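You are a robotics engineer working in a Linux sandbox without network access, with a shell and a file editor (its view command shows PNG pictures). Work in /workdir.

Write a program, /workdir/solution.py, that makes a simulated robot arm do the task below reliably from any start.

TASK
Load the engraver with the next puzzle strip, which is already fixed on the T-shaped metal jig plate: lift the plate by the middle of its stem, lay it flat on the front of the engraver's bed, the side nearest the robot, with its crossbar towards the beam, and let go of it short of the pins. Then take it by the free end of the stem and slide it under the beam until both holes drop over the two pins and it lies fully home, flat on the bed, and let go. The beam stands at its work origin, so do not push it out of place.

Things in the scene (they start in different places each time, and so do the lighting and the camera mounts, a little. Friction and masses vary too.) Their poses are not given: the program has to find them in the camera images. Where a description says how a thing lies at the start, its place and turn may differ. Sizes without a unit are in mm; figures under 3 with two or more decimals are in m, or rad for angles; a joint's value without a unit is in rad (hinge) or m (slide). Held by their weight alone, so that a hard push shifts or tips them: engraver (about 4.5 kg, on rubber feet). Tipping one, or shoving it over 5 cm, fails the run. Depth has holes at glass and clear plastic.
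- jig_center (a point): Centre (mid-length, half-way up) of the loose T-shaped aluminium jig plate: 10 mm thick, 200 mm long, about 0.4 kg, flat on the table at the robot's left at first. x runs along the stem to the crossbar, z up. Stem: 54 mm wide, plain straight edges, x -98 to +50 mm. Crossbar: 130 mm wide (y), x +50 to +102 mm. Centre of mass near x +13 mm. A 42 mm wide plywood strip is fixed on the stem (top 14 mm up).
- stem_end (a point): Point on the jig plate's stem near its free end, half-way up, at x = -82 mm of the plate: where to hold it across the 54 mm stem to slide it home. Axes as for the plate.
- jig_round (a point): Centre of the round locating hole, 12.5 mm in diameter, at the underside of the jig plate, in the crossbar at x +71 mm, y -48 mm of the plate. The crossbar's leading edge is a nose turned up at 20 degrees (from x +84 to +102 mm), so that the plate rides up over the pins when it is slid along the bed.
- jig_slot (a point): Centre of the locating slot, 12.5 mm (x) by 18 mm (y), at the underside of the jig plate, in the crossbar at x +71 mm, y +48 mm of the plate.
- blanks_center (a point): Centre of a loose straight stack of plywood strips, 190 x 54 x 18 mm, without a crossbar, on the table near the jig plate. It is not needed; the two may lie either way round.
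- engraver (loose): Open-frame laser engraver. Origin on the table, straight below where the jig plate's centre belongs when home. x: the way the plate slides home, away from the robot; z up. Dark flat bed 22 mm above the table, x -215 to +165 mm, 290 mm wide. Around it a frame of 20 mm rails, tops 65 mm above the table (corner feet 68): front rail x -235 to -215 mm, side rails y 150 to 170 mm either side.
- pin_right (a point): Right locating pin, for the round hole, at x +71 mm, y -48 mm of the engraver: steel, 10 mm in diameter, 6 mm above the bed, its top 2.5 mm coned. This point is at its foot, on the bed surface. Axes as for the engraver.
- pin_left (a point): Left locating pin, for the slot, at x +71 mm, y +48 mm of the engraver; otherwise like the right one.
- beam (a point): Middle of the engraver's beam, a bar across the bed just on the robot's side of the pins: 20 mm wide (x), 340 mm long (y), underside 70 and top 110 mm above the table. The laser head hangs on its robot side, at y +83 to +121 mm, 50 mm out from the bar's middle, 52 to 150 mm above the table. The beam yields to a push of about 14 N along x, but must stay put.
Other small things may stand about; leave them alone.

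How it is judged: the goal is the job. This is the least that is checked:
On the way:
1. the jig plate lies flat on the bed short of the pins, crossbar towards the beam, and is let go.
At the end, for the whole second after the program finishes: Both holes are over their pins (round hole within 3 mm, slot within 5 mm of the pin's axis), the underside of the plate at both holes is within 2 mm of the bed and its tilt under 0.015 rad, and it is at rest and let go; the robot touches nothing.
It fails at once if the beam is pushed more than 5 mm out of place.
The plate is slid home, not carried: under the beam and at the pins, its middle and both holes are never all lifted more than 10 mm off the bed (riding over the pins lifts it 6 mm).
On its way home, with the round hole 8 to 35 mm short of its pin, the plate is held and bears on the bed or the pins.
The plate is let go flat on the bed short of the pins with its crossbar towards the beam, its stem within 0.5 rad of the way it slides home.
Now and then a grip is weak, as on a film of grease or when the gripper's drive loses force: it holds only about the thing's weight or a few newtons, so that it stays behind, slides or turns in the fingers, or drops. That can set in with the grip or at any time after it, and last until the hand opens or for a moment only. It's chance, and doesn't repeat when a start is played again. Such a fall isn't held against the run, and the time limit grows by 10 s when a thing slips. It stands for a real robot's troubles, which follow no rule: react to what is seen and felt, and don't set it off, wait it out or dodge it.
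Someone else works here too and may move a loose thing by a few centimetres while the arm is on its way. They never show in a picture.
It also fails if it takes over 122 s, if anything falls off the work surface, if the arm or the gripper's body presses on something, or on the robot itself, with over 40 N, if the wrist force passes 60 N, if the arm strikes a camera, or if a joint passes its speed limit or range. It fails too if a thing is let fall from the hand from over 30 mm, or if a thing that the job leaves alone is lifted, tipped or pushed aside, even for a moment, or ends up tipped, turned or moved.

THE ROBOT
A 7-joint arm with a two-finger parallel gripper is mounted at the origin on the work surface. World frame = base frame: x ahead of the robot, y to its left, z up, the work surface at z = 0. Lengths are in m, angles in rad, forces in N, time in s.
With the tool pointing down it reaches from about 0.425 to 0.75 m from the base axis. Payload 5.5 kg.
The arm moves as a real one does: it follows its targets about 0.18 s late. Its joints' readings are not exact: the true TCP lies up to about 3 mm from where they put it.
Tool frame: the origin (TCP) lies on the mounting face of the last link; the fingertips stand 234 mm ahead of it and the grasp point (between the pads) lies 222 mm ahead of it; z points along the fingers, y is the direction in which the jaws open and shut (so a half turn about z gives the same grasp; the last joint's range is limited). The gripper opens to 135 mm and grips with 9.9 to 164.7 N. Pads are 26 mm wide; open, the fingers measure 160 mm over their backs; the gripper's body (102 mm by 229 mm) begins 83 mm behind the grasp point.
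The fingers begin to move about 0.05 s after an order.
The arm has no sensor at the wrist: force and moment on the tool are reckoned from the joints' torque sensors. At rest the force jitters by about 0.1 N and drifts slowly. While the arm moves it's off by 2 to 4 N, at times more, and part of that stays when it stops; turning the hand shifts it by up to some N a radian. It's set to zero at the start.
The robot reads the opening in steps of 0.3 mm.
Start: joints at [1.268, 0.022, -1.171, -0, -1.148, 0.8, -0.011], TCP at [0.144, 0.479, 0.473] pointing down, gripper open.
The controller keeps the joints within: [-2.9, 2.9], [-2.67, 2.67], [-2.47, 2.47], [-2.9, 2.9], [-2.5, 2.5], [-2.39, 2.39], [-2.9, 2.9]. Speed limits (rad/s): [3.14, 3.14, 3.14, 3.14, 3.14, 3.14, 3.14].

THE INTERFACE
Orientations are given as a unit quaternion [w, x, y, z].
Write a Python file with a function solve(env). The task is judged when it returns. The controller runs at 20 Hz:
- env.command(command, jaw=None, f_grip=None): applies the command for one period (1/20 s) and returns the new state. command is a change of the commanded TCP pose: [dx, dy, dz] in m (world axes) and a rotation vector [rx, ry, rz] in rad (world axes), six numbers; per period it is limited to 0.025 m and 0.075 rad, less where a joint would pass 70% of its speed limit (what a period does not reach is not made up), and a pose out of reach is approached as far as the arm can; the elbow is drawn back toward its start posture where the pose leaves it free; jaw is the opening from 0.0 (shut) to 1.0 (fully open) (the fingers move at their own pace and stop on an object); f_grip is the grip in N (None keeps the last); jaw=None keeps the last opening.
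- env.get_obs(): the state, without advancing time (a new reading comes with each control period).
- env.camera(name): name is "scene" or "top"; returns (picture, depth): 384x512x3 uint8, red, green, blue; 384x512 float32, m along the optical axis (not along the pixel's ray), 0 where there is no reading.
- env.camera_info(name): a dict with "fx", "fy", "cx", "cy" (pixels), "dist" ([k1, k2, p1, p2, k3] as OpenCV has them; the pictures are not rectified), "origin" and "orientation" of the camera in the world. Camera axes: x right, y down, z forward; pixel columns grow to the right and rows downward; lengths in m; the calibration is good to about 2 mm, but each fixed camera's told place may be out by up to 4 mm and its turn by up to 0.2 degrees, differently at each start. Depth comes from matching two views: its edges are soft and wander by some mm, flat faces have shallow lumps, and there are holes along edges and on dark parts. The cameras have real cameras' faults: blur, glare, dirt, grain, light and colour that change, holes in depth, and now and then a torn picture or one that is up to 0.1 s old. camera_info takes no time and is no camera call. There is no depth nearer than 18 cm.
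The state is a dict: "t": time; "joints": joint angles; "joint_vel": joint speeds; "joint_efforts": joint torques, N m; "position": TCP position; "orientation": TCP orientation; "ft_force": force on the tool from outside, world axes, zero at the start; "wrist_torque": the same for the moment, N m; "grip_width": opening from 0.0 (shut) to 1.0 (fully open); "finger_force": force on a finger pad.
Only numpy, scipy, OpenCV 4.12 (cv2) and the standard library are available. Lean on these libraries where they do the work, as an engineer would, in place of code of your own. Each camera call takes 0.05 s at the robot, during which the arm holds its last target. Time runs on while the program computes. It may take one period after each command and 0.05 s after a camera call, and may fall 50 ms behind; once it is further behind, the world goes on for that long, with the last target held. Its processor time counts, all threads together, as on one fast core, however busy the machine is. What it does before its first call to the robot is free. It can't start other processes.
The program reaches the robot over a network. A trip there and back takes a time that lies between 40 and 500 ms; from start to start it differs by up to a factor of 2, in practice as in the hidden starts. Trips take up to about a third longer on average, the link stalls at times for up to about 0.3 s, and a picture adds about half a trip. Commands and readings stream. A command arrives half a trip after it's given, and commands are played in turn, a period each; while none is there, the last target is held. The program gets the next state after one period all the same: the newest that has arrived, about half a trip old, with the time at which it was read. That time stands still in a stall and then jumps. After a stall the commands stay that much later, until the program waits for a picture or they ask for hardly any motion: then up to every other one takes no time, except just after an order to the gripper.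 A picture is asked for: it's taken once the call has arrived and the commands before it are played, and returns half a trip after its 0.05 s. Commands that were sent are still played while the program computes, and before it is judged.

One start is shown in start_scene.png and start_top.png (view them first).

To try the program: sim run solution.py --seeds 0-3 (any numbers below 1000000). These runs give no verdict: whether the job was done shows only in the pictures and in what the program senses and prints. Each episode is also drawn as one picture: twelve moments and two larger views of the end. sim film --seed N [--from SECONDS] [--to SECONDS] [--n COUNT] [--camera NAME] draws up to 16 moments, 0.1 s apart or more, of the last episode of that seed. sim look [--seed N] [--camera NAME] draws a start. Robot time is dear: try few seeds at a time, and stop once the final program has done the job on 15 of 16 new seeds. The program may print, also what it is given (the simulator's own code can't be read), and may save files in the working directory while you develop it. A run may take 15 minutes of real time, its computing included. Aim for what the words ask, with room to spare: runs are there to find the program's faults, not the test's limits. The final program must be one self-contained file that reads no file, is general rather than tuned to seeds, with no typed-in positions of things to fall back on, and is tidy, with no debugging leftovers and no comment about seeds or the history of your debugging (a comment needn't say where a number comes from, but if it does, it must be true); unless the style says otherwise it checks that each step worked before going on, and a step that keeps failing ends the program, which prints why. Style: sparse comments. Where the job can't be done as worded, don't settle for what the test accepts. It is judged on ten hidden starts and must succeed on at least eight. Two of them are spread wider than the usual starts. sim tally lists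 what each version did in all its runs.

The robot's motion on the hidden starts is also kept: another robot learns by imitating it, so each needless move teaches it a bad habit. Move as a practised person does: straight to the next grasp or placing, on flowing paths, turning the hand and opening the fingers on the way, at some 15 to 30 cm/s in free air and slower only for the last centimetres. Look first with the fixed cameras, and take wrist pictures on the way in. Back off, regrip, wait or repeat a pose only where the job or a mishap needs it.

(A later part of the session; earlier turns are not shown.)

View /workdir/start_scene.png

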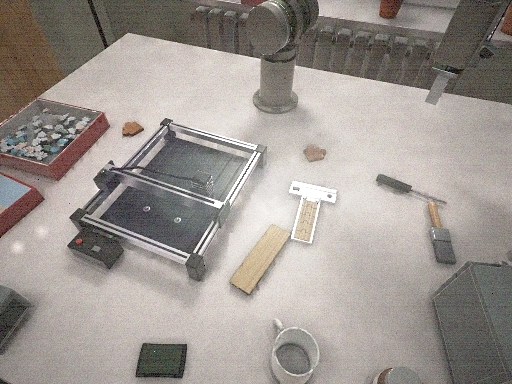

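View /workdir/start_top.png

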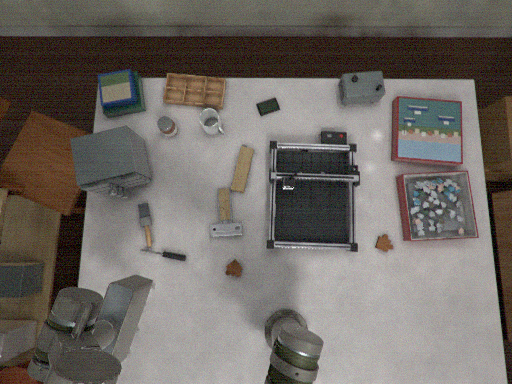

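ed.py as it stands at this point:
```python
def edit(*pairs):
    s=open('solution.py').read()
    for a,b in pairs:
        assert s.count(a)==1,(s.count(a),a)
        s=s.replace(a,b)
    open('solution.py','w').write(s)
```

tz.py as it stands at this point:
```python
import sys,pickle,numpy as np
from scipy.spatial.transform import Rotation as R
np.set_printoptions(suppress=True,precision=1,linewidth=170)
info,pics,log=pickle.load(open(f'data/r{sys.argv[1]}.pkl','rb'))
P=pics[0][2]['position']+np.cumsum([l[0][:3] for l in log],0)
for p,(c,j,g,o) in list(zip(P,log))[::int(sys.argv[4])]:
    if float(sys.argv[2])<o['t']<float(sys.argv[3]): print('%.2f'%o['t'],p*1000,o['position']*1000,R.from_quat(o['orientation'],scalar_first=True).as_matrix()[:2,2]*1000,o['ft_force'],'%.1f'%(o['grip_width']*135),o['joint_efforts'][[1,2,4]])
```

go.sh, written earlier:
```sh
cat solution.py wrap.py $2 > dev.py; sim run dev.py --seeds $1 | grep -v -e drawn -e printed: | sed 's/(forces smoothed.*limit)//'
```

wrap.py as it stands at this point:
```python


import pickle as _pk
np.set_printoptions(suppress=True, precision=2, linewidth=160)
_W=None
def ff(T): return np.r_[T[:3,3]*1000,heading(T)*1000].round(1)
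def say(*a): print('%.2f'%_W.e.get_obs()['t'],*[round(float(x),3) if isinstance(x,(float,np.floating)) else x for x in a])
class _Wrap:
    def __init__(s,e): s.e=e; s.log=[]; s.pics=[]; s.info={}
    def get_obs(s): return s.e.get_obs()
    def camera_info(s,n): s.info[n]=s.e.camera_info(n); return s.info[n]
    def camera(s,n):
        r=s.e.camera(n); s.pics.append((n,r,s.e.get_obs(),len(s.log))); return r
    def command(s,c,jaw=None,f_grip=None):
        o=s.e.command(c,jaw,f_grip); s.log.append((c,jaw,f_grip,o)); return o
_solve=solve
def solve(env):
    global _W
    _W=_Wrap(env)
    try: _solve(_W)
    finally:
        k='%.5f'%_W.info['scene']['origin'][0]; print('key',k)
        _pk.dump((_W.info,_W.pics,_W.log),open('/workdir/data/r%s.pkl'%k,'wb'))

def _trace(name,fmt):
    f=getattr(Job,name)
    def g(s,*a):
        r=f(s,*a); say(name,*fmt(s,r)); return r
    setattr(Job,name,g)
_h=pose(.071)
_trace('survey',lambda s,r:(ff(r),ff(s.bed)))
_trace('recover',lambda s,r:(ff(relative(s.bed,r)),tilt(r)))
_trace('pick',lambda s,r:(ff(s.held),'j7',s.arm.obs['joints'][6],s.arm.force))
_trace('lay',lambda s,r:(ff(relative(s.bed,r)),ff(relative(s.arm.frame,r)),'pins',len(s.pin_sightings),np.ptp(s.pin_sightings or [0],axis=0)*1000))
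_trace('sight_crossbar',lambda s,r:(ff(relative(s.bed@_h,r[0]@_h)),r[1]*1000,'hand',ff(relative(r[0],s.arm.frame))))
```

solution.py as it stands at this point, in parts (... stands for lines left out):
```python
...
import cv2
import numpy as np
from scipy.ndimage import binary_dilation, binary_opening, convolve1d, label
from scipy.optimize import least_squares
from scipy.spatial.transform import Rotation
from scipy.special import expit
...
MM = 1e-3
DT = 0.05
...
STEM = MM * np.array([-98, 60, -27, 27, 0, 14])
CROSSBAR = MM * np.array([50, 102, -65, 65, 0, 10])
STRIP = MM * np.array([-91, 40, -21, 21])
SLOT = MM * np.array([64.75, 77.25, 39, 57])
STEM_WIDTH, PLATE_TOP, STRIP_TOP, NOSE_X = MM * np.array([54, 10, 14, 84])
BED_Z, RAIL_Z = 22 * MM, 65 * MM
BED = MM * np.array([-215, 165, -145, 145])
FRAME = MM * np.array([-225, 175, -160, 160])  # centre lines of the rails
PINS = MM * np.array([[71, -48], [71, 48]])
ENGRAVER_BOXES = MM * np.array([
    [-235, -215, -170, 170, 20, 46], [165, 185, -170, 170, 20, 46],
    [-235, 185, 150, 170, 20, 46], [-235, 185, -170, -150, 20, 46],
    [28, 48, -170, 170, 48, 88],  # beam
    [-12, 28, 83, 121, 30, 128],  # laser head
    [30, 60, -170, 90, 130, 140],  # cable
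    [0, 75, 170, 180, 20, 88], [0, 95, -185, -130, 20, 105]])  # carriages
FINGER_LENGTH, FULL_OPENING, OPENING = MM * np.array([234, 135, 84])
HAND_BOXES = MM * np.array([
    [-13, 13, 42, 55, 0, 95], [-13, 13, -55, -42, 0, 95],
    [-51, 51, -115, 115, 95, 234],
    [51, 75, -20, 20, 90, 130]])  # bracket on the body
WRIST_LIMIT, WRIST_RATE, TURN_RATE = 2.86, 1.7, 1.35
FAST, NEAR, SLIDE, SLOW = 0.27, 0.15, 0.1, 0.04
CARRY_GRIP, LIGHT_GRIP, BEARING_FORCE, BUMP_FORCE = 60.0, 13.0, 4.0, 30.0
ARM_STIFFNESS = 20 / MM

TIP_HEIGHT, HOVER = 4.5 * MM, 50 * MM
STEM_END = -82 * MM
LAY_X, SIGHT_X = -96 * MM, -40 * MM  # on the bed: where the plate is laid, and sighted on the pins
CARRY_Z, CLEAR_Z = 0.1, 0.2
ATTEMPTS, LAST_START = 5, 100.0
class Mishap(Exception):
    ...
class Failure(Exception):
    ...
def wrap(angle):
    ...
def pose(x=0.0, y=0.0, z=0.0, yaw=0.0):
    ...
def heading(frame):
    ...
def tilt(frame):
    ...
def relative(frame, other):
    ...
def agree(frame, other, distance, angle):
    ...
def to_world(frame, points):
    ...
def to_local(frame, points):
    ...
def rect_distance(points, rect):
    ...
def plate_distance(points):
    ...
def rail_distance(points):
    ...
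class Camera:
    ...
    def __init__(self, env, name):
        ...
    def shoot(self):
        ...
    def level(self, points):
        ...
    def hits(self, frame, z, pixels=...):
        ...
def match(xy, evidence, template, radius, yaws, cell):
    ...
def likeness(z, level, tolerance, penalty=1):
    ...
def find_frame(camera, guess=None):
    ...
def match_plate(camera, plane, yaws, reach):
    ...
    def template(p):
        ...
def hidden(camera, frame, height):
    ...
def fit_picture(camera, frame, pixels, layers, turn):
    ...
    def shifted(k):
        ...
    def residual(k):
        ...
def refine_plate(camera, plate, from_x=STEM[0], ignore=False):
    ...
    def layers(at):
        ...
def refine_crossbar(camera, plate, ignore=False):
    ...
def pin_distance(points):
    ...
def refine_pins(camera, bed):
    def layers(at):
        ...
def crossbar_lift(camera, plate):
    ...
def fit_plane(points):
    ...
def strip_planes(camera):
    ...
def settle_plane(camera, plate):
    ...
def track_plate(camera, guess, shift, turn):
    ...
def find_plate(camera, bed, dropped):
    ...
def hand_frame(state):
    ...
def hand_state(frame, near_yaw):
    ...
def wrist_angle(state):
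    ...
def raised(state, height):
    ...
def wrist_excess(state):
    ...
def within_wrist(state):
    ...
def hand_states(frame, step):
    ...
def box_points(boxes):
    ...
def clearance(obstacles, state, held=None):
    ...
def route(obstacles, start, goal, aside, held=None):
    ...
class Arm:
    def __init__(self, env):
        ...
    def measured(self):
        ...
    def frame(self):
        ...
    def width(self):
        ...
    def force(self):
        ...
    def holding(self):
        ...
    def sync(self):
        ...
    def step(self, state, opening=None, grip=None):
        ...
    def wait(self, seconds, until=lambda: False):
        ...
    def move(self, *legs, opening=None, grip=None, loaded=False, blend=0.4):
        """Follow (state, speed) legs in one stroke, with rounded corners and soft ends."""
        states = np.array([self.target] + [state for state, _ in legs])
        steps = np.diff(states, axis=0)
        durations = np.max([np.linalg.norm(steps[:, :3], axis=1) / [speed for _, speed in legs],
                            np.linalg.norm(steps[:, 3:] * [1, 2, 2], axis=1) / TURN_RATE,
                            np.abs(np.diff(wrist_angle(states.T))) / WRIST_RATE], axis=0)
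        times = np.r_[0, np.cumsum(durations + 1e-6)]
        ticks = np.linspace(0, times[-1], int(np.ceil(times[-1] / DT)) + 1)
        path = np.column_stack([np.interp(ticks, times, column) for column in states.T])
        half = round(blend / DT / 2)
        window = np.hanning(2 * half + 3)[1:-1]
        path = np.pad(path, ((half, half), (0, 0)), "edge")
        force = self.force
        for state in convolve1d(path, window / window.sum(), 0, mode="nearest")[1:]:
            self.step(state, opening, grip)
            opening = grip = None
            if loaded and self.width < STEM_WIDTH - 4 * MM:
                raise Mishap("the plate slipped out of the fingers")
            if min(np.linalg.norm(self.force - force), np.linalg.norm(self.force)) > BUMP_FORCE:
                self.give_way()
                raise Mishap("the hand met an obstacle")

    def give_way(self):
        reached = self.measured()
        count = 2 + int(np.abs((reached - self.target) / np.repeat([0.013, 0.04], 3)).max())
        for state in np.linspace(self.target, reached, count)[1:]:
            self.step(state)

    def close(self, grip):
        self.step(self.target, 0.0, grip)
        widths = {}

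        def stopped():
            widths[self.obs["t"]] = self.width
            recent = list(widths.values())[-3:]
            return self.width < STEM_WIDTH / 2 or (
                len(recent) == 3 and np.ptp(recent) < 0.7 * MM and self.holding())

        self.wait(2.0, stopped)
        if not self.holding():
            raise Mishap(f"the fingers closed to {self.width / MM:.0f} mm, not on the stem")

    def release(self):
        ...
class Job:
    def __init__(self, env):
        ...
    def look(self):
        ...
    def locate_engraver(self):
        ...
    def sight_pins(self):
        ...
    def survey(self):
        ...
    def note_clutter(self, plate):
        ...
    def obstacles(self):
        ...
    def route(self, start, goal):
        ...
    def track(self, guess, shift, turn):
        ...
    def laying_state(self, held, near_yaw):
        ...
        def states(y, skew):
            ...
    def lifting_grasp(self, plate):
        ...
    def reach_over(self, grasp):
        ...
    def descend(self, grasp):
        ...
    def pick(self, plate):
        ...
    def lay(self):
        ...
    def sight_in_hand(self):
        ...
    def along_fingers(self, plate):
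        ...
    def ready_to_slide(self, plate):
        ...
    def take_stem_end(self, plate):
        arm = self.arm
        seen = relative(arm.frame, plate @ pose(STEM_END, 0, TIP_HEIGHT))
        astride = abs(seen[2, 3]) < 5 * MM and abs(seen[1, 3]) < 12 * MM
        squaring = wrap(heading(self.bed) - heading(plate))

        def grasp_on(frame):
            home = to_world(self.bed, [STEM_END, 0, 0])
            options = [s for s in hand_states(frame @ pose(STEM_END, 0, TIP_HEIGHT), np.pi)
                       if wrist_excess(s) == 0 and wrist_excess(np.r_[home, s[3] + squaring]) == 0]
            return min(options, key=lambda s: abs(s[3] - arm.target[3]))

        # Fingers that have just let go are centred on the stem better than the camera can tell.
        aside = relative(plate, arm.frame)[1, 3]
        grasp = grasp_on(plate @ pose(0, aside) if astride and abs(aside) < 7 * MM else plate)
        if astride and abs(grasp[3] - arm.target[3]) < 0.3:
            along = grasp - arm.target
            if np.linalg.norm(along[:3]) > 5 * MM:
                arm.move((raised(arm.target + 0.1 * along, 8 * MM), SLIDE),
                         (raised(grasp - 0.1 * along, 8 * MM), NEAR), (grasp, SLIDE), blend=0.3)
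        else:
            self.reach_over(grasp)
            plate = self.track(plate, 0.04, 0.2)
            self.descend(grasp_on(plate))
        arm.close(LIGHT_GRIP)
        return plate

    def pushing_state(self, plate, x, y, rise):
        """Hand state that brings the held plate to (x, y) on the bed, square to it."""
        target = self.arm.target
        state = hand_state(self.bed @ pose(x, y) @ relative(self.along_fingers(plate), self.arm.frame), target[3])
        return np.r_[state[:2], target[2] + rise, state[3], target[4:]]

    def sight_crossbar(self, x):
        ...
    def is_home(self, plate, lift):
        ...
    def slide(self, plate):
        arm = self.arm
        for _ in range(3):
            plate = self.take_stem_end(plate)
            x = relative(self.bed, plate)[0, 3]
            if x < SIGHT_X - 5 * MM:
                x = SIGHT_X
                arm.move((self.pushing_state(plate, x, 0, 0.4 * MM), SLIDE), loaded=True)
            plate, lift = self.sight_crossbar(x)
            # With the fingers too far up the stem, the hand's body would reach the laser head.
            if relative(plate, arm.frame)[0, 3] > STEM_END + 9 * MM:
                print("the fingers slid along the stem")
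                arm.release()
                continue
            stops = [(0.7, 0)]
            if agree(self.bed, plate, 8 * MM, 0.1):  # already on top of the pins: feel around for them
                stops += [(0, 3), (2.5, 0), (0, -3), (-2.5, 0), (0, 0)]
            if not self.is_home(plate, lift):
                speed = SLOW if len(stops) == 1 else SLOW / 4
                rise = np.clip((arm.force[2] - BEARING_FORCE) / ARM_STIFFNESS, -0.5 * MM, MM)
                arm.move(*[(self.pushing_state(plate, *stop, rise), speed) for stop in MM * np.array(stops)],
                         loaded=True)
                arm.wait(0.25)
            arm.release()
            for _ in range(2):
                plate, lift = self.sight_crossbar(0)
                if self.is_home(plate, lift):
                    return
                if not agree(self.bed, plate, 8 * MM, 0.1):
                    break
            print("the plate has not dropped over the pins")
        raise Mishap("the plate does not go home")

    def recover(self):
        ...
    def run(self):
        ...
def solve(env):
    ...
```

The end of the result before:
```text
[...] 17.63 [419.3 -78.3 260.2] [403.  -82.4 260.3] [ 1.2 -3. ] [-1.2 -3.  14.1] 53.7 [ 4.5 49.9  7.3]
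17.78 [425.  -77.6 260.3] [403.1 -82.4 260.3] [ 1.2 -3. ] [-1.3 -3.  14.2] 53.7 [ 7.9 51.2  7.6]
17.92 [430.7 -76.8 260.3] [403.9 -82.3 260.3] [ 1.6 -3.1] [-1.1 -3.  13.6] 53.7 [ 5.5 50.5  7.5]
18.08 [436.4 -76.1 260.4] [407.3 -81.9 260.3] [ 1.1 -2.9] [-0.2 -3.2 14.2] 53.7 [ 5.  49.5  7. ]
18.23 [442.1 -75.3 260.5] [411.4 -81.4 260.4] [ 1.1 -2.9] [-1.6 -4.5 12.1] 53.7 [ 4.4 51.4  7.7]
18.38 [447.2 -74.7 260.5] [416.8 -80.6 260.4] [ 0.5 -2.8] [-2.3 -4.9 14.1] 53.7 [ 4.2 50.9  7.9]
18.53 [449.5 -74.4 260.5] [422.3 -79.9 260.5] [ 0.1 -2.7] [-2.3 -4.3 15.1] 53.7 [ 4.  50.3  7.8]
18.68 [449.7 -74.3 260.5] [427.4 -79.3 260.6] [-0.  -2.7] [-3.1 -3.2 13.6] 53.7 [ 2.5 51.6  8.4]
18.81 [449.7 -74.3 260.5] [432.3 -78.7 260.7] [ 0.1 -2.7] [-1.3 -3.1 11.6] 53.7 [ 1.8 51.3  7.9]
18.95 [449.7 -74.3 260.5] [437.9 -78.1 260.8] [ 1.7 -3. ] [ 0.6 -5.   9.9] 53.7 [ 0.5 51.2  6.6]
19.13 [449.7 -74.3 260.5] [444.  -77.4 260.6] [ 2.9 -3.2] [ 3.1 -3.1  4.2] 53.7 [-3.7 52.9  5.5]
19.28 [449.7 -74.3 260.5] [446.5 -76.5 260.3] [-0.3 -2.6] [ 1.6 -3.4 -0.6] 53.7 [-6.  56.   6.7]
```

```bash
cd /workdir; python3 - <<'E'
from ed import edit
edit(('''                arm.move((self.pushing_state(plate, x, 0, 0.4 * MM), SLIDE), loaded=True)
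''','''                # The arm dips as its joints reverse, so the stroke starts slightly upward.
                goal = self.pushing_state(plate, x, 0, 0.5 * MM)
                arm.move((raised(0.95 * arm.target + 0.05 * goal, 2 * MM), SLOW), (goal, SLIDE), loaded=True)
            arm.ease_off()
'''),
('''    def close(self''','''    def ease_off(self):
        for _ in range(3):
            if self.wait(0.7, lambda: self.force[2] < PRESSING_FORCE):
                return
            self.step(raised(self.target, MM))

    def close(self'''),
("CARRY_GRIP, LIGHT_GRIP, BEARING_FORCE, BUMP_FORCE = 60.0, 13.0, 4.0, 30.0","CARRY_GRIP, LIGHT_GRIP = 60.0, 13.0\nBEARING_FORCE, PRESSING_FORCE, BUMP_FORCE = 2.0, 10.0, 30.0"),
("        force = self.force\n","        limit = max(BUMP_FORCE, np.linalg.norm(self.force) + 8)\n"),
("min(np.linalg.norm(self.force - force), np.linalg.norm(self.force)) > BUMP_FORCE","np.linalg.norm(self.force) > limit"),
)
E
sed -i "s/^_plan=.*/_plan={'1.00383':(1,66,'drop'),'0.99436':(1,58,'drop')}/" inj.py
sh go.sh 6-7 inj.py; sh go.sh 0-1 inj.py; python3 tz.py 1.00297 18.8 25 3; echo; python3 tz.py 1.00149 14.5 20 3
```

```text
seed 6: ran (29.57 s, 1.8 s of it while the program computed)
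  peaks : {'wrist_N': 31.47, 'joint_speed': 0.44}
    1.65 survey [  442.4   231.2     0.  -2568.4] [ 639.6 -135.3   22.    57.4]
    6.65 pick [    0.      0.     -4.5 -3141.6] j7 -0.095 [-0.84 -1.64  4.26]
    12.93 lay [-96.  -17.3   2.  247.8] [   -4.7    -0.3    -4.5 -3141.6] pins 3 [0.1  0.03]
    23.67 sight_crossbar [-39.9  -4.6   0.   24.3] [0.41 0.97] hand [-80.7   8.2   8.4 -24.6]
    26.88 sight_crossbar [ -0.9  -0.1   0.  -25. ] [-0.37 -0.11] hand [-80.    2.    9.4  25.6]
    the plate is home
    key 1.00297
seed 7: ran (33.65 s, 4.34 s of it while the program computed)
  peaks : {'wrist_N': 10.49, 'joint_speed': 0.38}
    1.74 survey [ 451.9  281.1    0.  2395.3] [ 649.2  -77.7   22.  -173.2]
    6.78 pick [-0.   0.  -4.5  0. ] j7 -1.847 [-0.79  0.91  2.74]
    8.74 INJECT (1, 58, 'drop')
    the plate slipped out of the fingers; trying again
    15.22 recover [-168.3   99.2   43.1  766.7] 0.004
    19.35 pick [-0.   0.  -4.5  0. ] j7 -0.507 [ 0.4  -2.07  0.54]
    23.47 lay [-96.   0.   0.   0.] [-5.7  4.7 -4.5 -0. ] pins 5 [0.03 0.01]
    27.82 sight_crossbar [-40.8   1.2   0.   -3.3] [0.83 0.27] hand [-81.   -5.7   4.8   2.4]
    30.89 sight_crossbar [-0.1 -1.   0.   5.8] [ 0.26 -0.47] hand [-80.3  -3.5   4.9  -6. ]
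    the plate is home
    key 0.99436
2 run
seed 0: ran (22.91 s, 1.69 s of it while the program computed)
  peaks : {'wrist_N': 10.7, 'joint_speed': 0.53}
    1.64 survey [  474.3   260.8     0.  -3053.9] [527.9 -77.6  22.    7.6]
    6.86 pick [ 0.   0.  -4.5  0. ] j7 -2.735 [-6.6  -4.28  2.62]
    12.90 lay [-96.   0.   0.  -0.] [ 7.2  1.2 -4.5  0. ] pins 3 [0.15 0.23]
    17.11 sight_crossbar [-40.3  -2.    0.  -18.2] [ 0.24 -0.19] hand [-81.7  -2.8   4.8  17.8]
    20.23 sight_crossbar [ 0.6 -0.4  0.   5.7] [ 0.15 -0.64] hand [-81.7   1.2   4.3  -5.7]
    the plate is home
    key 1.00149
seed 1: ran (33.18 s, 4.28 s of it while the program computed)
  peaks : {'wrist_N': 11.91, 'joint_speed': 0.48}
    1.64 survey [ 398.2  357.1    0.  2614.9] [656.6 -27.   22.  -48. ]
    6.39 pick [ 0.   0.  -4.5  0. ] j7 -1.897 [-0.56  5.1   2.5 ]
    8.72 INJECT (1, 66, 'drop')
    the plate slipped out of the fingers; trying again
    14.90 recover [-119.6   35.7   20.3  415.6] 0.238
    18.93 pick [-0.   0.  -4.5  0. ] j7 -0.281 [-1.58 -0.15 -1.35]
    23.02 lay [-96.  -0.   0.   0.] [ 1.9 -2.8 -4.5 -0. ] pins 5 [0.15 0.04]
    27.27 sight_crossbar [-40.1   0.9   0.  -12.4] [-0.2  0.5] hand [-81.6   0.8   4.7  12.4]
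    30.47 sight_crossbar [ 0.5 -0.8  0.  -3.4] [0.84 0.31] hand [-81.2   2.    4.9   2.9]
    the plate is home
    key 1.00383
2 run
18.96 [ 467.8 -184.7  261.5] [ 467.8 -184.6  262.3] [1.3 2.1] [-0.6 -0.   1.3] 54.0 [-12.2  24.1   7.3]
19.10 [ 467.8 -184.7  261.5] [ 467.9 -184.6  262.3] [1.4 2. ] [-0.8 -1.8  5.1] 53.7 [-11.9  23.1   7.8]
19.27 [ 468.9 -183.7  262.1] [ 467.9 -184.7  262.3] [1.7 1.9] [-0.9 -1.8  6.9] 53.7 [-12.4  22.3   7.8]
19.40 [ 474.7 -178.8  263.1] [ 468.  -184.7  262.3] [1.9 1.8] [-0.9 -1.6  7.7] 53.7 [-12.8  22.    7.8]
19.57 [ 484.9 -170.1  263.1] [ 468.1 -184.7  262.2] [2.  1.7] [-1.  -1.6  8.6] 53.7 [-13.4  21.7   7.9]
19.70 [ 495.8 -160.8  262.7] [ 468.1 -184.7  262.3] [2.3 1.7] [-1.1 -1.7  8.9] 53.7 [-13.7  21.6   7.9]
19.85 [ 506.7 -151.5  262.4] [ 468.2 -184.8  262.3] [2.5 1.6] [-1.1 -1.6  7.9] 53.7 [-5.9 28.   8. ]
20.00 [ 515.1 -144.3  262.1] [ 469.3 -184.2  261.5] [2.4 1.4] [-6.6 -4.3 27.4] 53.7 [ 0.4 46.7  8.9]
20.15 [ 517.7 -142.1  262. ] [ 476.5 -179.2  261.3] [5.7 0.2] [-5.1 -4.1 23.9] 53.7 [-0.9 47.3  8.7]
20.15 [ 517.7 -142.1  262. ] [ 476.5 -179.2  261.3] [5.7 0.2] [-5.1 -4.1 23.9] 53.7 [-0.9 47.3  8.7]
20.46 [ 517.7 -142.1  262. ] [ 497.8 -161.5  261.3] [6.3 0.3] [-6.9 -6.  28.6] 53.7 [-0.9 45.4  8.9]
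20.62 [ 517.7 -142.1  262. ] [ 506.2 -154.5  261.2] [7.1 0.1] [-5.9 -7.4 29. ] 53.7 [-3.6 43.6  7.7]
20.74 [ 517.7 -142.1  262. ] [ 509.5 -151.7  261.2] [6.7 0.3] [-6.5 -6.8 29.5] 53.7 [-1.7 44.5  8.8]
20.92 [ 517.7 -142.1  262. ] [ 514.5 -147.5  261.1] [6.9 0.3] [-6.4 -6.7 29.5] 53.7 [-3.8 44.   8.3]
21.07 [ 517.7 -142.1  263. ] [ 516.1 -146.2  261.1] [7.  0.3] [-7.3 -7.5 30.2] 53.7 [-3.9 44.4  8.6]
21.20 [ 517.7 -142.1  263. ] [ 516.4 -145.9  261.1] [6.9 0.3] [-6.9 -7.6 29.6] 53.7 [-3.6 44.2  8.6]
21.37 [ 517.7 -142.1  263. ] [ 516.4 -145.9  261. ] [6.8 0.3] [-6.4 -7.8 30. ] 53.7 [-3.2 44.1  8.2]
21.51 [ 517.7 -142.1  263. ] [ 516.5 -145.9  261.1] [6.9 0.3] [-6.4 -7.8 30.4] 53.7 [-3.6 45.   7.9]
21.68 [ 517.7 -142.1  263. ] [ 516.5 -145.9  261.1] [7.  0.4] [-5.2 -5.4 22.5] 53.7 [-6.5 47.4  6.7]
21.81 [ 517.7 -142.1  264. ] [ 516.5 -145.9  261.1] [7.  0.3] [-5.4 -5.4 21.7] 53.7 [-6.6 48.   6.4]
21.98 [ 517.7 -142.1  264. ] [ 516.5 -145.9  261.1] [7.  0.4] [-5.5 -5.3 21.3] 53.7 [-6.5 48.3  6.1]
22.11 [ 517.7 -142.1  264. ] [ 516.5 -145.9  261.1] [7.  0.3] [-5.6 -5.2 21. ] 53.7 [-6.4 48.4  6. ]
22.27 [ 517.7 -142.1  264. ] [ 516.5 -145.9  261.1] [7.1 0.3] [-5.7 -5.3 20.6] 53.7 [-6.6 48.8  5.7]
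22.41 [ 517.7 -142.1  264. ] [ 516.6 -145.9  261.2] [7.2 0.3] [-3.7 -4.  13.1] 53.7 [-9.9 51.8  4.9]
22.57 [ 517.7 -142.1  265. ] [ 516.6 -145.9  261.2] [7.3 0.3] [-3.2 -3.7 10.9] 53.7 [-10.3  52.7   4.6]
22.73 [ 517.7 -142.1  265. ] [ 516.6 -145.9  261.2] [7.4 0.3] [-3.3 -3.6 10.5] 53.7 [-10.2  53.    4.4]
23.77 [ 518.4 -142.   265. ] [ 518.  -141.9  265. ] [1.7 2. ] [ 0.2 -4.1 -2.5] 53.7 [-18.1  58.1  -2.9]
23.97 [ 521.8 -141.4  265. ] [ 517.9 -141.8  265.1] [1.3 2.1] [ 0.5 -4.2 -3.1] 53.7 [-18.4  58.3  -3. ]
24.11 [ 527.3 -140.4  265. ] [ 517.9 -141.8  265.1] [1.2 2.2] [ 0.6 -4.2 -2.9] 53.7 [-18.3  58.1  -3.1]
24.26 [ 533.1 -139.4  264.9] [ 517.9 -141.8  265.2] [1.1 2.2] [ 0.7 -4.2 -2.9] 53.7 [-18.1  58.1  -3.1]
24.42 [ 538.8 -138.5  264.9] [ 518.1 -141.7  265.4] [1.1 2.2] [ 0.7 -4.9 -2.5] 53.7 [-16.8  57.7  -2.2]
24.53 [ 544.6 -137.5  264.9] [ 519.  -141.4  265.2] [-0.3  2.5] [ 0.1 -4.3 -2.7] 53.7 [-17.8  58.4   1.7]
24.70 [ 550.4 -136.5  264.8] [ 522.  -140.5  265.1] [-3.1  3.4] [-1.1 -4.  -1.7] 53.7 [-16.8  58.9   9.5]
24.86 [ 555.5 -135.6  264.8] [ 528.1 -139.8  265.3] [-0.4  2.6] [-1.3 -3.6 -0.8] 53.7 [-17.4  58.4   8.5]

14.57 [350.  -80.6 259.7] [351.5 -80.2 260.7] [-0.5 -1.2] [ 3.  -4.1 -0.2] 71.4 [-51.4  23.5  -5.1]
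14.74 [350.  -80.6 259.7] [350.5 -80.6 260.4] [ 0.3 -1.3] [ 4.2 -3.1  0.1] 53.7 [-51.4  22.5  -5.5]
14.88 [350.2 -80.6 259.8] [350.3 -80.7 260.4] [ 0.4 -1.4] [ 4.6 -3.2  0.8] 53.7 [-51.1  22.   -5.2]
15.03 [353.4 -80.6 260.7] [350.2 -80.7 260.4] [ 0.6 -1.4] [ 4.8 -3.2  1.6] 53.7 [-50.8  21.6  -4.2]
15.20 [363.5 -80.5 261.3] [350.1 -80.7 260.4] [ 0.6 -1.5] [ 4.8 -3.6  2.7] 53.7 [-50.3  21.   -2.4]
15.34 [377.5 -80.4 261. ] [350.1 -80.7 260.4] [ 0.7 -1.5] [ 5.1 -3.8  3.5] 53.7 [-49.8  20.5  -0.4]
15.47 [391.7 -80.3 260.6] [350.  -80.7 260.4] [ 0.7 -1.4] [ 5.1 -3.9  3.9] 53.7 [-48.6  20.7   1.9]
15.65 [402.6 -80.2 260.3] [350.1 -80.7 260.4] [ 0.9 -1.5] [ 2.1 -3.6  3.8] 53.7 [-17.5  34.8   6.3]
15.79 [405.9 -80.2 260.2] [352.3 -81.2 260.4] [ 0.  -1.3] [ 0.2 -1.8  6.1] 53.7 [13.  54.4  7.9]
15.91 [406.  -80.2 260.2] [359.1 -82.  260.4] [ 0.  -1.3] [-0.2 -2.3 -0.6] 53.7 [10.9 58.2  8.5]
16.09 [406.  -80.2 260.2] [376.3 -81.6 260.9] [ 0.1 -1.3] [ 1.3 -2.3 -2.3] 53.7 [ 6.1 58.   7.3]
17.24 [406.7 -80.2 260.2] [406.  -80.3 260.8] [-0.4 -1.2] [ 2.1 -2.9 -2.8] 53.7 [-1.6 56.8  6.5]
17.41 [410.2 -80.  260.2] [406.  -80.2 260.8] [-0.3 -1.2] [ 2.1 -2.9 -2.9] 53.7 [-1.6 56.8  6.5]
17.54 [415.8 -79.7 260.2] [406.  -80.2 260.8] [-0.3 -1.2] [ 2.1 -3.  -2.9] 53.7 [-1.6 56.8  6.5]
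17.71 [421.6 -79.3 260.1] [406.  -80.3 260.8] [-0.3 -1.2] [ 2. -3. -3.] 53.7 [-1.6 56.9  6.6]
17.82 [427.5 -79.  260.1] [406.1 -80.2 260.6] [-0.6 -1.2] [ 2.5 -2.8 -2.7] 53.7 [-0.7 59.4  7.2]
17.98 [433.4 -78.7 260. ] [407.8 -80.3 260.8] [ 0.4 -1.4] [ 2.2 -3.7 -1.8] 53.7 [ 0.6 56.4  6.4]
18.15 [439.2 -78.4 260. ] [411.9 -79.9 260.8] [-0.3 -1.2] [ 2.5 -3.1 -2.1] 53.7 [-0.4 56.7  6.4]
18.31 [444.4 -78.1 260. ] [417.  -79.6 260.7] [-0.8 -1.1] [ 0.8 -4.6 -2.5] 53.7 [-1.4 57.6  7.3]
18.44 [446.8 -78.  260. ] [422.  -79.4 260.8] [-0.7 -1.1] [-0.1 -4.5  1.8] 53.7 [-0.6 55.9  7.4]
18.61 [447.  -77.9 260. ] [428.5 -79.  261. ] [-0.4 -1.2] [-1.1 -3.7  4.8] 53.7 [-1.4 54.8  7.8]
18.73 [447.  -77.9 260. ] [433.  -78.9 261.1] [ 0.6 -1.4] [-0.8 -3.5  3.4] 53.7 [-1.4 55.3  7.7]
18.88 [447.  -77.9 260. ] [438.6 -78.6 261.1] [ 1.  -1.5] [ 0.7 -4.4  5.4] 53.7 [-1.3 53.5  6.8]
19.05 [447.  -77.9 260. ] [444.5 -78.2 260.8] [ 1.8 -1.6] [ 4.4 -4.4 -2.8] 53.7 [-5.9 55.3  5.2]
19.18 [447.  -77.9 260. ] [446.1 -78.1 260.6] [-0.6 -1.2] [ 0.9 -3.6  3.7] 53.7 [-4.8 54.1  6.9]
```

```bash
cd /workdir; python3 - <<'E'
from ed import edit
edit(('''                # The arm dips as its joints reverse, so the stroke starts slightly upward.
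                goal = self.pushing_state(plate, x, 0, 0.5 * MM)
                arm.move((raised(0.95 * arm.target + 0.05 * goal, 2 * MM), SLOW), (goal, SLIDE), loaded=True)
''','''                arm.move((self.pushing_state(plate, x, 0, 0), SLIDE), loaded=True)
'''),
('''            along = grasp - arm.target
            if np.linalg.norm(along[:3]) > 5 * MM:
                arm.move((raised(arm.target + 0.1 * along, 8 * MM), SLIDE),
                         (raised(grasp - 0.1 * along, 8 * MM), NEAR), (grasp, SLIDE), blend=0.3)
''','''            if np.linalg.norm((grasp - arm.target)[:3]) > 5 * MM:
                along = run_up(grasp) - arm.target
                arm.move((raised(arm.target + 0.1 * along, 8 * MM), SLIDE), (run_up(grasp), NEAR), blend=0.3)
'''),
('''            self.descend(grasp_on(plate))
''','''            grasp = grasp_on(plate)
            self.descend(run_up(grasp))
        arm.move((grasp, SLOW), blend=0.2)
'''),
('''        # Fingers that have just''','''        def run_up(state):
            """The arm dips as its joints reverse, so it starts forward before the fingers close."""
            return raised(state, 1.5 * MM) - 7 * MM * np.r_[plate[:3, 0], 0, 0, 0]

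        # Fingers that have just'''),
('''        seen = relative(arm.frame, plate @ pose(STEM_END''','''        plate = pose(*plate[:2, 3], BED_Z, heading(plate))
        seen = relative(arm.frame, plate @ pose(STEM_END'''),
("target[2] + rise, state[3]","min(target[2] + rise, BED_Z + TIP_HEIGHT + 0.5 * MM), state[3]"),
)
E
sed -i "s/^_plan=.*/_plan={}/" inj.py
sed -i "s/'hand',ff(relative(r\[0\],s.arm.frame))/'hand',ff(relative(r[0],s.arm.frame)),s.arm.force/" wrap.py
sh go.sh 6 inj.py; sh go.sh 0 ; sh go.sh 2-3; python3 tz.py 1.00297 18.8 25 4; echo; python3 tz.py 1.00149 14.2 20 4
```

```text
seed 6: ran (28.94 s, 1.82 s of it while the program computed)
  peaks : {'wrist_N': 26.61, 'joint_speed': 0.44}
    1.63 survey [  442.4   231.2     0.  -2568.4] [ 639.6 -135.3   22.    57.4]
    6.67 pick [    0.      0.     -4.5 -3141.6] j7 -0.098 [-1.   -1.97  4.18]
    12.87 lay [-96.  -17.4   0.  247.9] [   -5.9     0.2    -4.5 -3141.6] pins 3 [0.09 0.06]
    23.19 sight_crossbar [-35.8   1.9   0.   36.6] [0.34 0.85] hand [-85.6   4.4   4.7 -36.6] [-0.88 -2.59 -2.77]
    26.25 sight_crossbar [-0.1  0.2  0.  24.8] [ 0.45 -0.75] hand [-84.8   1.7   5.2 -24.8] [ 0.22 -1.72  0.54]
    the plate is home
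    key 1.00297
1 run
seed 0: ran (24.52 s, 2.01 s of it while the program computed)
  peaks : {'wrist_N': 10.24, 'joint_speed': 0.53}
    1.73 survey [  474.3   260.8     0.  -3053.9] [527.9 -77.6  22.    7.6]
    8.22 pick [ 0.   0.  -4.5  0. ] j7 -2.74 [-4.53 -5.36  3.22]
    14.20 lay [-96.   0.   0.  -0.] [10.3  0.3 -4.5  0. ] pins 3 [0.08 0.04]
    18.74 sight_crossbar [-38.4  -1.8   0.  -10.2] [0.73 0.92] hand [-83.5  -0.9   4.2   9.3] [ 2.15 -4.05 -2.28]
    21.77 sight_crossbar [ 0.6 -0.3  0.   7.2] [ 0.15 -0.37] hand [-83.4   1.4   4.   -7. ] [ 1.91 -3.03 -0.42]
    the plate is home
    key 1.00149
1 run
seed 2: ran (21.4 s, 1.53 s of it while the program computed)
  peaks : {'wrist_N': 6.06, 'joint_speed': 0.5}; upsets: ['jig was moved 19 mm at 3.2 s']
    1.33 survey [  565.7   384.7     0.  -3047.4] [ 552.5 -145.2   22.    50.1]
    6.18 pick [ 0.   0.  -4.5  0. ] j7 -2.679 [-0.4   0.79  3.62]
    11.96 lay [-96.   0.   0.  -0.] [ 4.3  2.5 -4.5  0. ] pins 3 [0.22 0.11]
    16.05 sight_crossbar [-38.4  -0.3   0.   -3.3] [0.7  0.97] hand [-83.7  -3.8   3.9   1.8] [-2.9  -0.09 -0.76]
    18.85 sight_crossbar [-0.  -1.3  0.   2.3] [ 0.17 -0.66] hand [-82.8  -2.    3.8  -2.3] [-1.79 -0.69  0.89]
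    the plate is home
    key 1.02084
seed 3: ran (22.38 s, 1.63 s of it while the program computed)
  peaks : {'wrist_N': 6.14, 'joint_speed': 0.44}; upsets: ['jig was moved 25 mm at 2.8 s']
    1.58 survey [ 440.3  426.4    0.  2596.6] [ 543.9 -102.7   22.  -100.6]
    6.42 pick [-0.   0.  -4.5  0. ] j7 -1.792 [-1.28 -0.19  2.91]
    12.18 lay [-96.  -0.   0.  -0.] [ 9.6  6.8 -4.5  0. ] pins 3 [0.15 0.07]
    16.62 sight_crossbar [-40.8  -3.4   0.    5.2] [-0.5 -0.2] hand [-81.   -3.    4.3  -6. ] [-1.69 -2.43 -2.75]
    19.71 sight_crossbar [ 0.4 -0.4  0.  -2.1] [1.1  0.81] hand [-80.5  -3.8   4.1   2.1] [-0.6  -1.71 -1.76]
    the plate is home
    key 1.02002
2 run
18.98 [ 466.  -185.6  259.4] [ 460.5 -188.   258.9] [-1.1  3. ] [ 0.1 -2.4  2. ] 83.9 [-10.1  50.2   7.4]
19.18 [ 466.  -185.6  259.4] [ 463.5 -187.9  257.6] [0.6 2.2] [ 1.5 -5.9  5.7] 71.4 [-9.4 51.7  4.8]
19.37 [ 466.  -185.6  259.4] [ 464.3 -187.8  257.6] [1.5 1.8] [-0.8 -6.4  9.2] 54.0 [-7.9 51.1  5.8]
19.58 [ 468.7 -183.4  259.4] [ 464.3 -187.8  257.6] [1.5 1.8] [-1.1 -6.3  9.7] 54.0 [-8.  50.8  6.5]
19.78 [ 480.8 -173.2  259.4] [ 464.3 -187.8  257.6] [1.5 1.8] [-1.  -6.3  9.7] 54.0 [-8.6 50.3  7. ]
19.98 [ 495.5 -160.8  259.4] [ 464.3 -187.8  257.6] [1.5 1.8] [-1.1 -6.2  9.8] 54.0 [-8.9 50.1  7.6]
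20.15 [ 509.9 -148.8  259.4] [ 464.8 -187.3  257.5] [1.3 1.7] [-8.1 -9.3 15.3] 54.0 [-5.3 51.8  9.2]
20.35 [ 517.2 -142.6  259.4] [ 471.3 -182.1  257.5] [2.1 1.4] [-11.4 -10.5  14.7] 54.0 [-5.7 54.  11. ]
20.58 [ 517.6 -142.2  259.4] [ 485.6 -170.4  257.6] [2.8 1.2] [ -9.4 -12.1  16.7] 54.0 [-8.5 51.   9.2]
20.76 [ 517.6 -142.2  259.4] [ 491.9 -165.1  257.6] [2.5 1.3] [-10.3 -12.7  15.9] 54.0 [-6.1 53.  10.5]
20.98 [ 517.6 -142.2  259.4] [ 505.8 -153.7  257.6] [2.4 1.4] [-11.7 -13.1  17.1] 54.0 [-8.6 52.5 10.7]
21.17 [ 517.6 -142.2  259.4] [ 513.3 -147.4  257.6] [2.4 1.4] [-10.7 -14.1  17.4] 54.0 [-10.2  51.5  10.2]
21.38 [ 517.6 -142.2  260.4] [ 515.3 -145.8  257.6] [2.2 1.4] [-10.9 -15.4  18.1] 54.0 [-9.6 51.3 10.3]
21.57 [ 517.6 -142.2  260.4] [ 515.5 -145.7  257.6] [2.  1.5] [-12.2 -16.   18.6] 54.0 [-9.4 51.6 10.3]
21.78 [ 517.6 -142.2  260.4] [ 515.5 -145.7  257.6] [2.  1.5] [-12.3 -15.9  17.6] 54.0 [-10.2  52.3   9.7]
21.99 [ 517.6 -142.2  260.4] [ 515.9 -145.   257.8] [2.5 1.6] [-1.7 -7.2  3.2] 54.0 [-13.4  55.3   8.6]
22.17 [ 517.6 -142.2  260.4] [ 516.8 -143.8  258.5] [4.  1.3] [-0.6 -2.7 -1.2] 54.0 [-12.1  58.    8.9]
23.38 [ 519.  -142.2  260.4] [ 518.  -142.   260.7] [2.  1.9] [-0.9 -2.8 -2.8] 54.0 [-30.1  58.8   3. ]
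23.60 [ 525.3 -142.2  260.3] [ 517.9 -142.   260.7] [1.9 1.9] [-0.9 -2.8 -2.8] 54.0 [-33.   58.8   1.9]
23.76 [ 533.  -142.2  260.3] [ 518.  -142.   260.7] [2.  1.9] [-0.8 -2.8 -2.8] 54.0 [-35.1  58.8   1.1]
23.98 [ 540.7 -142.1  260.2] [ 518.3 -142.1  261.3] [3.1 1.6] [-1.  -2.5 -3.3] 54.0 [-17.   59.8   1.4]
24.20 [ 548.4 -142.1  260.2] [ 521.6 -141.8  261.3] [-1.2  2.8] [-1.6 -2.6 -1.6] 54.0 [-16.7  59.3   9.8]
24.40 [ 553.5 -142.1  260.2] [ 529.6 -141.9  261. ] [0.8 2.2] [-0.7 -4.  -0.9] 54.0 [-17.5  58.2   8.3]
24.58 [ 554.2 -142.1  260.2] [ 536.8 -141.9  260.9] [1.4 2.1] [-0.6 -2.9 -2.3] 54.0 [-20.2  58.7   8.4]
24.77 [ 554.2 -142.1  260.2] [ 543.3 -141.9  260.9] [2.  1.9] [-1.8 -2.5 -0.7] 54.0 [-19.2  58.8   9. ]

14.27 [421.1 -79.3 260.3] [421.8 -79.4 265.3] [-0.8 -1.1] [ 2.1 -3.3 -3.1] 53.1 [-4.4 25.8  6.5]
14.50 [407.6 -79.4 266. ] [421.8 -79.3 261. ] [-0.3 -1.2] [ 1.9 -3.8  3.5] 53.1 [-2.  22.4  6.3]
14.69 [379.6 -79.6 264.6] [421.9 -79.3 260.6] [-0.1 -1.2] [ 3. -4. -0.] 68.6 [-1.6 23.2  5.8]
14.88 [351.8 -79.9 262. ] [421.7 -79.2 260.3] [-0.5 -1.1] [ 3.2 -4.3  0.2] 83.6 [-9.5 22.9  5.1]
15.08 [343.1 -79.9 261.1] [419.9 -78.9 260. ] [-1.4 -0.9] [ 4.4 -4.2 -0.4] 83.9 [-71.9  22.3  -8.3]
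15.29 [346.6 -79.9 260.4] [400.7 -77.9 264.5] [-1.4 -0.9] [ 5.3 -3.9 -0.4] 83.9 [-65.1  19.6  -6.9]
15.47 [350.1 -79.9 259.6] [375.7 -78.2 263.6] [-1.2 -1. ] [ 2.7 -3.7 -0.2] 83.9 [-60.7  21.7  -5.7]
15.70 [350.1 -79.9 259.6] [350.4 -78.5 261.5] [-1.8 -0.8] [ 4.2 -2.1  0.1] 83.9 [-49.6  23.1  -4.9]
15.86 [350.1 -79.9 259.6] [345.2 -79.2 261.4] [-0.7 -1.1] [ 2.7 -2.7 -0.7] 83.9 [-48.6  23.9  -4.4]
16.09 [350.1 -79.9 259.6] [345.6 -79.5 260.3] [-1.8 -0.8] [ 2.4 -1.7 -0.7] 83.9 [ 8.3 51.3  6.6]
16.29 [350.1 -79.9 259.6] [348.5 -80.2 259.2] [-0.1 -1.2] [ 1.8 -2.8  0. ] 57.2 [ 6.8 55.3  6.1]
16.50 [350.1 -79.9 259.6] [349.9 -80.6 259.7] [ 2.  -1.7] [ 1.9 -2.7 -2.6] 53.7 [ 5.8 56.6  6.4]
16.68 [353.5 -79.8 259.6] [350.4 -80.7 260. ] [ 2.9 -1.9] [ 2.2 -2.5 -3.2] 53.7 [ 5.5 56.7  6.3]
16.86 [368.7 -79.7 259.6] [350.1 -80.4 260.1] [ 0.5 -1.4] [ 2.5 -2.8 -3.3] 53.7 [ 4.5 56.6  6.1]
17.10 [387.4 -79.6 259.6] [350.2 -79.9 260.1] [-0.3 -1.2] [ 3.  -3.6 -2.9] 53.7 [ 2.  55.4  5.8]
17.27 [402.7 -79.5 259.6] [350.8 -79.8 260.2] [-0.6 -1.1] [ 2.5 -4.  -3. ] 53.7 [ 8.2 57.   6.6]
17.48 [406.1 -79.4 259.6] [359.5 -79.7 260.3] [-0.4 -1.1] [ 0.5 -5.3 -3.4] 53.7 [ 8.9 58.7  7.8]
17.70 [406.1 -79.4 259.6] [377.7 -79.7 260.3] [-0.1 -1.2] [ 1.  -2.3 -2.7] 53.7 [ 5.6 58.4  7.5]
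18.89 [406.7 -79.4 259.6] [406.1 -79.4 260.2] [-0.5 -1.1] [ 2.2 -4.  -2.3] 53.7 [-1.3 56.4  6.4]
19.12 [412.  -79.2 259.6] [406.1 -79.4 260.2] [-0.5 -1.1] [ 2.2 -4.  -2.3] 53.7 [-1.3 56.4  6.4]
19.30 [419.7 -78.8 259.6] [406.1 -79.4 260.2] [-0.4 -1.1] [ 2.1 -4.  -2.4] 53.7 [-1.3 56.5  6.4]
19.52 [427.6 -78.4 259.5] [406.2 -79.4 260.2] [-0.6 -1.1] [ 2.6 -3.9 -2.3] 53.7 [-0.7 56.7  7.5]
19.73 [435.4 -78.  259.5] [409.7 -79.5 260.2] [-1. -2.] [ 1.9 -3.1 -1.2] 53.7 [ 0.5 56.7  7. ]
19.92 [442.5 -77.6 259.4] [416.2 -79.1 260.2] [-1. -2.] [ 1.1 -3.6 -1.1] 53.7 [-1.  56.9  7.1]
```

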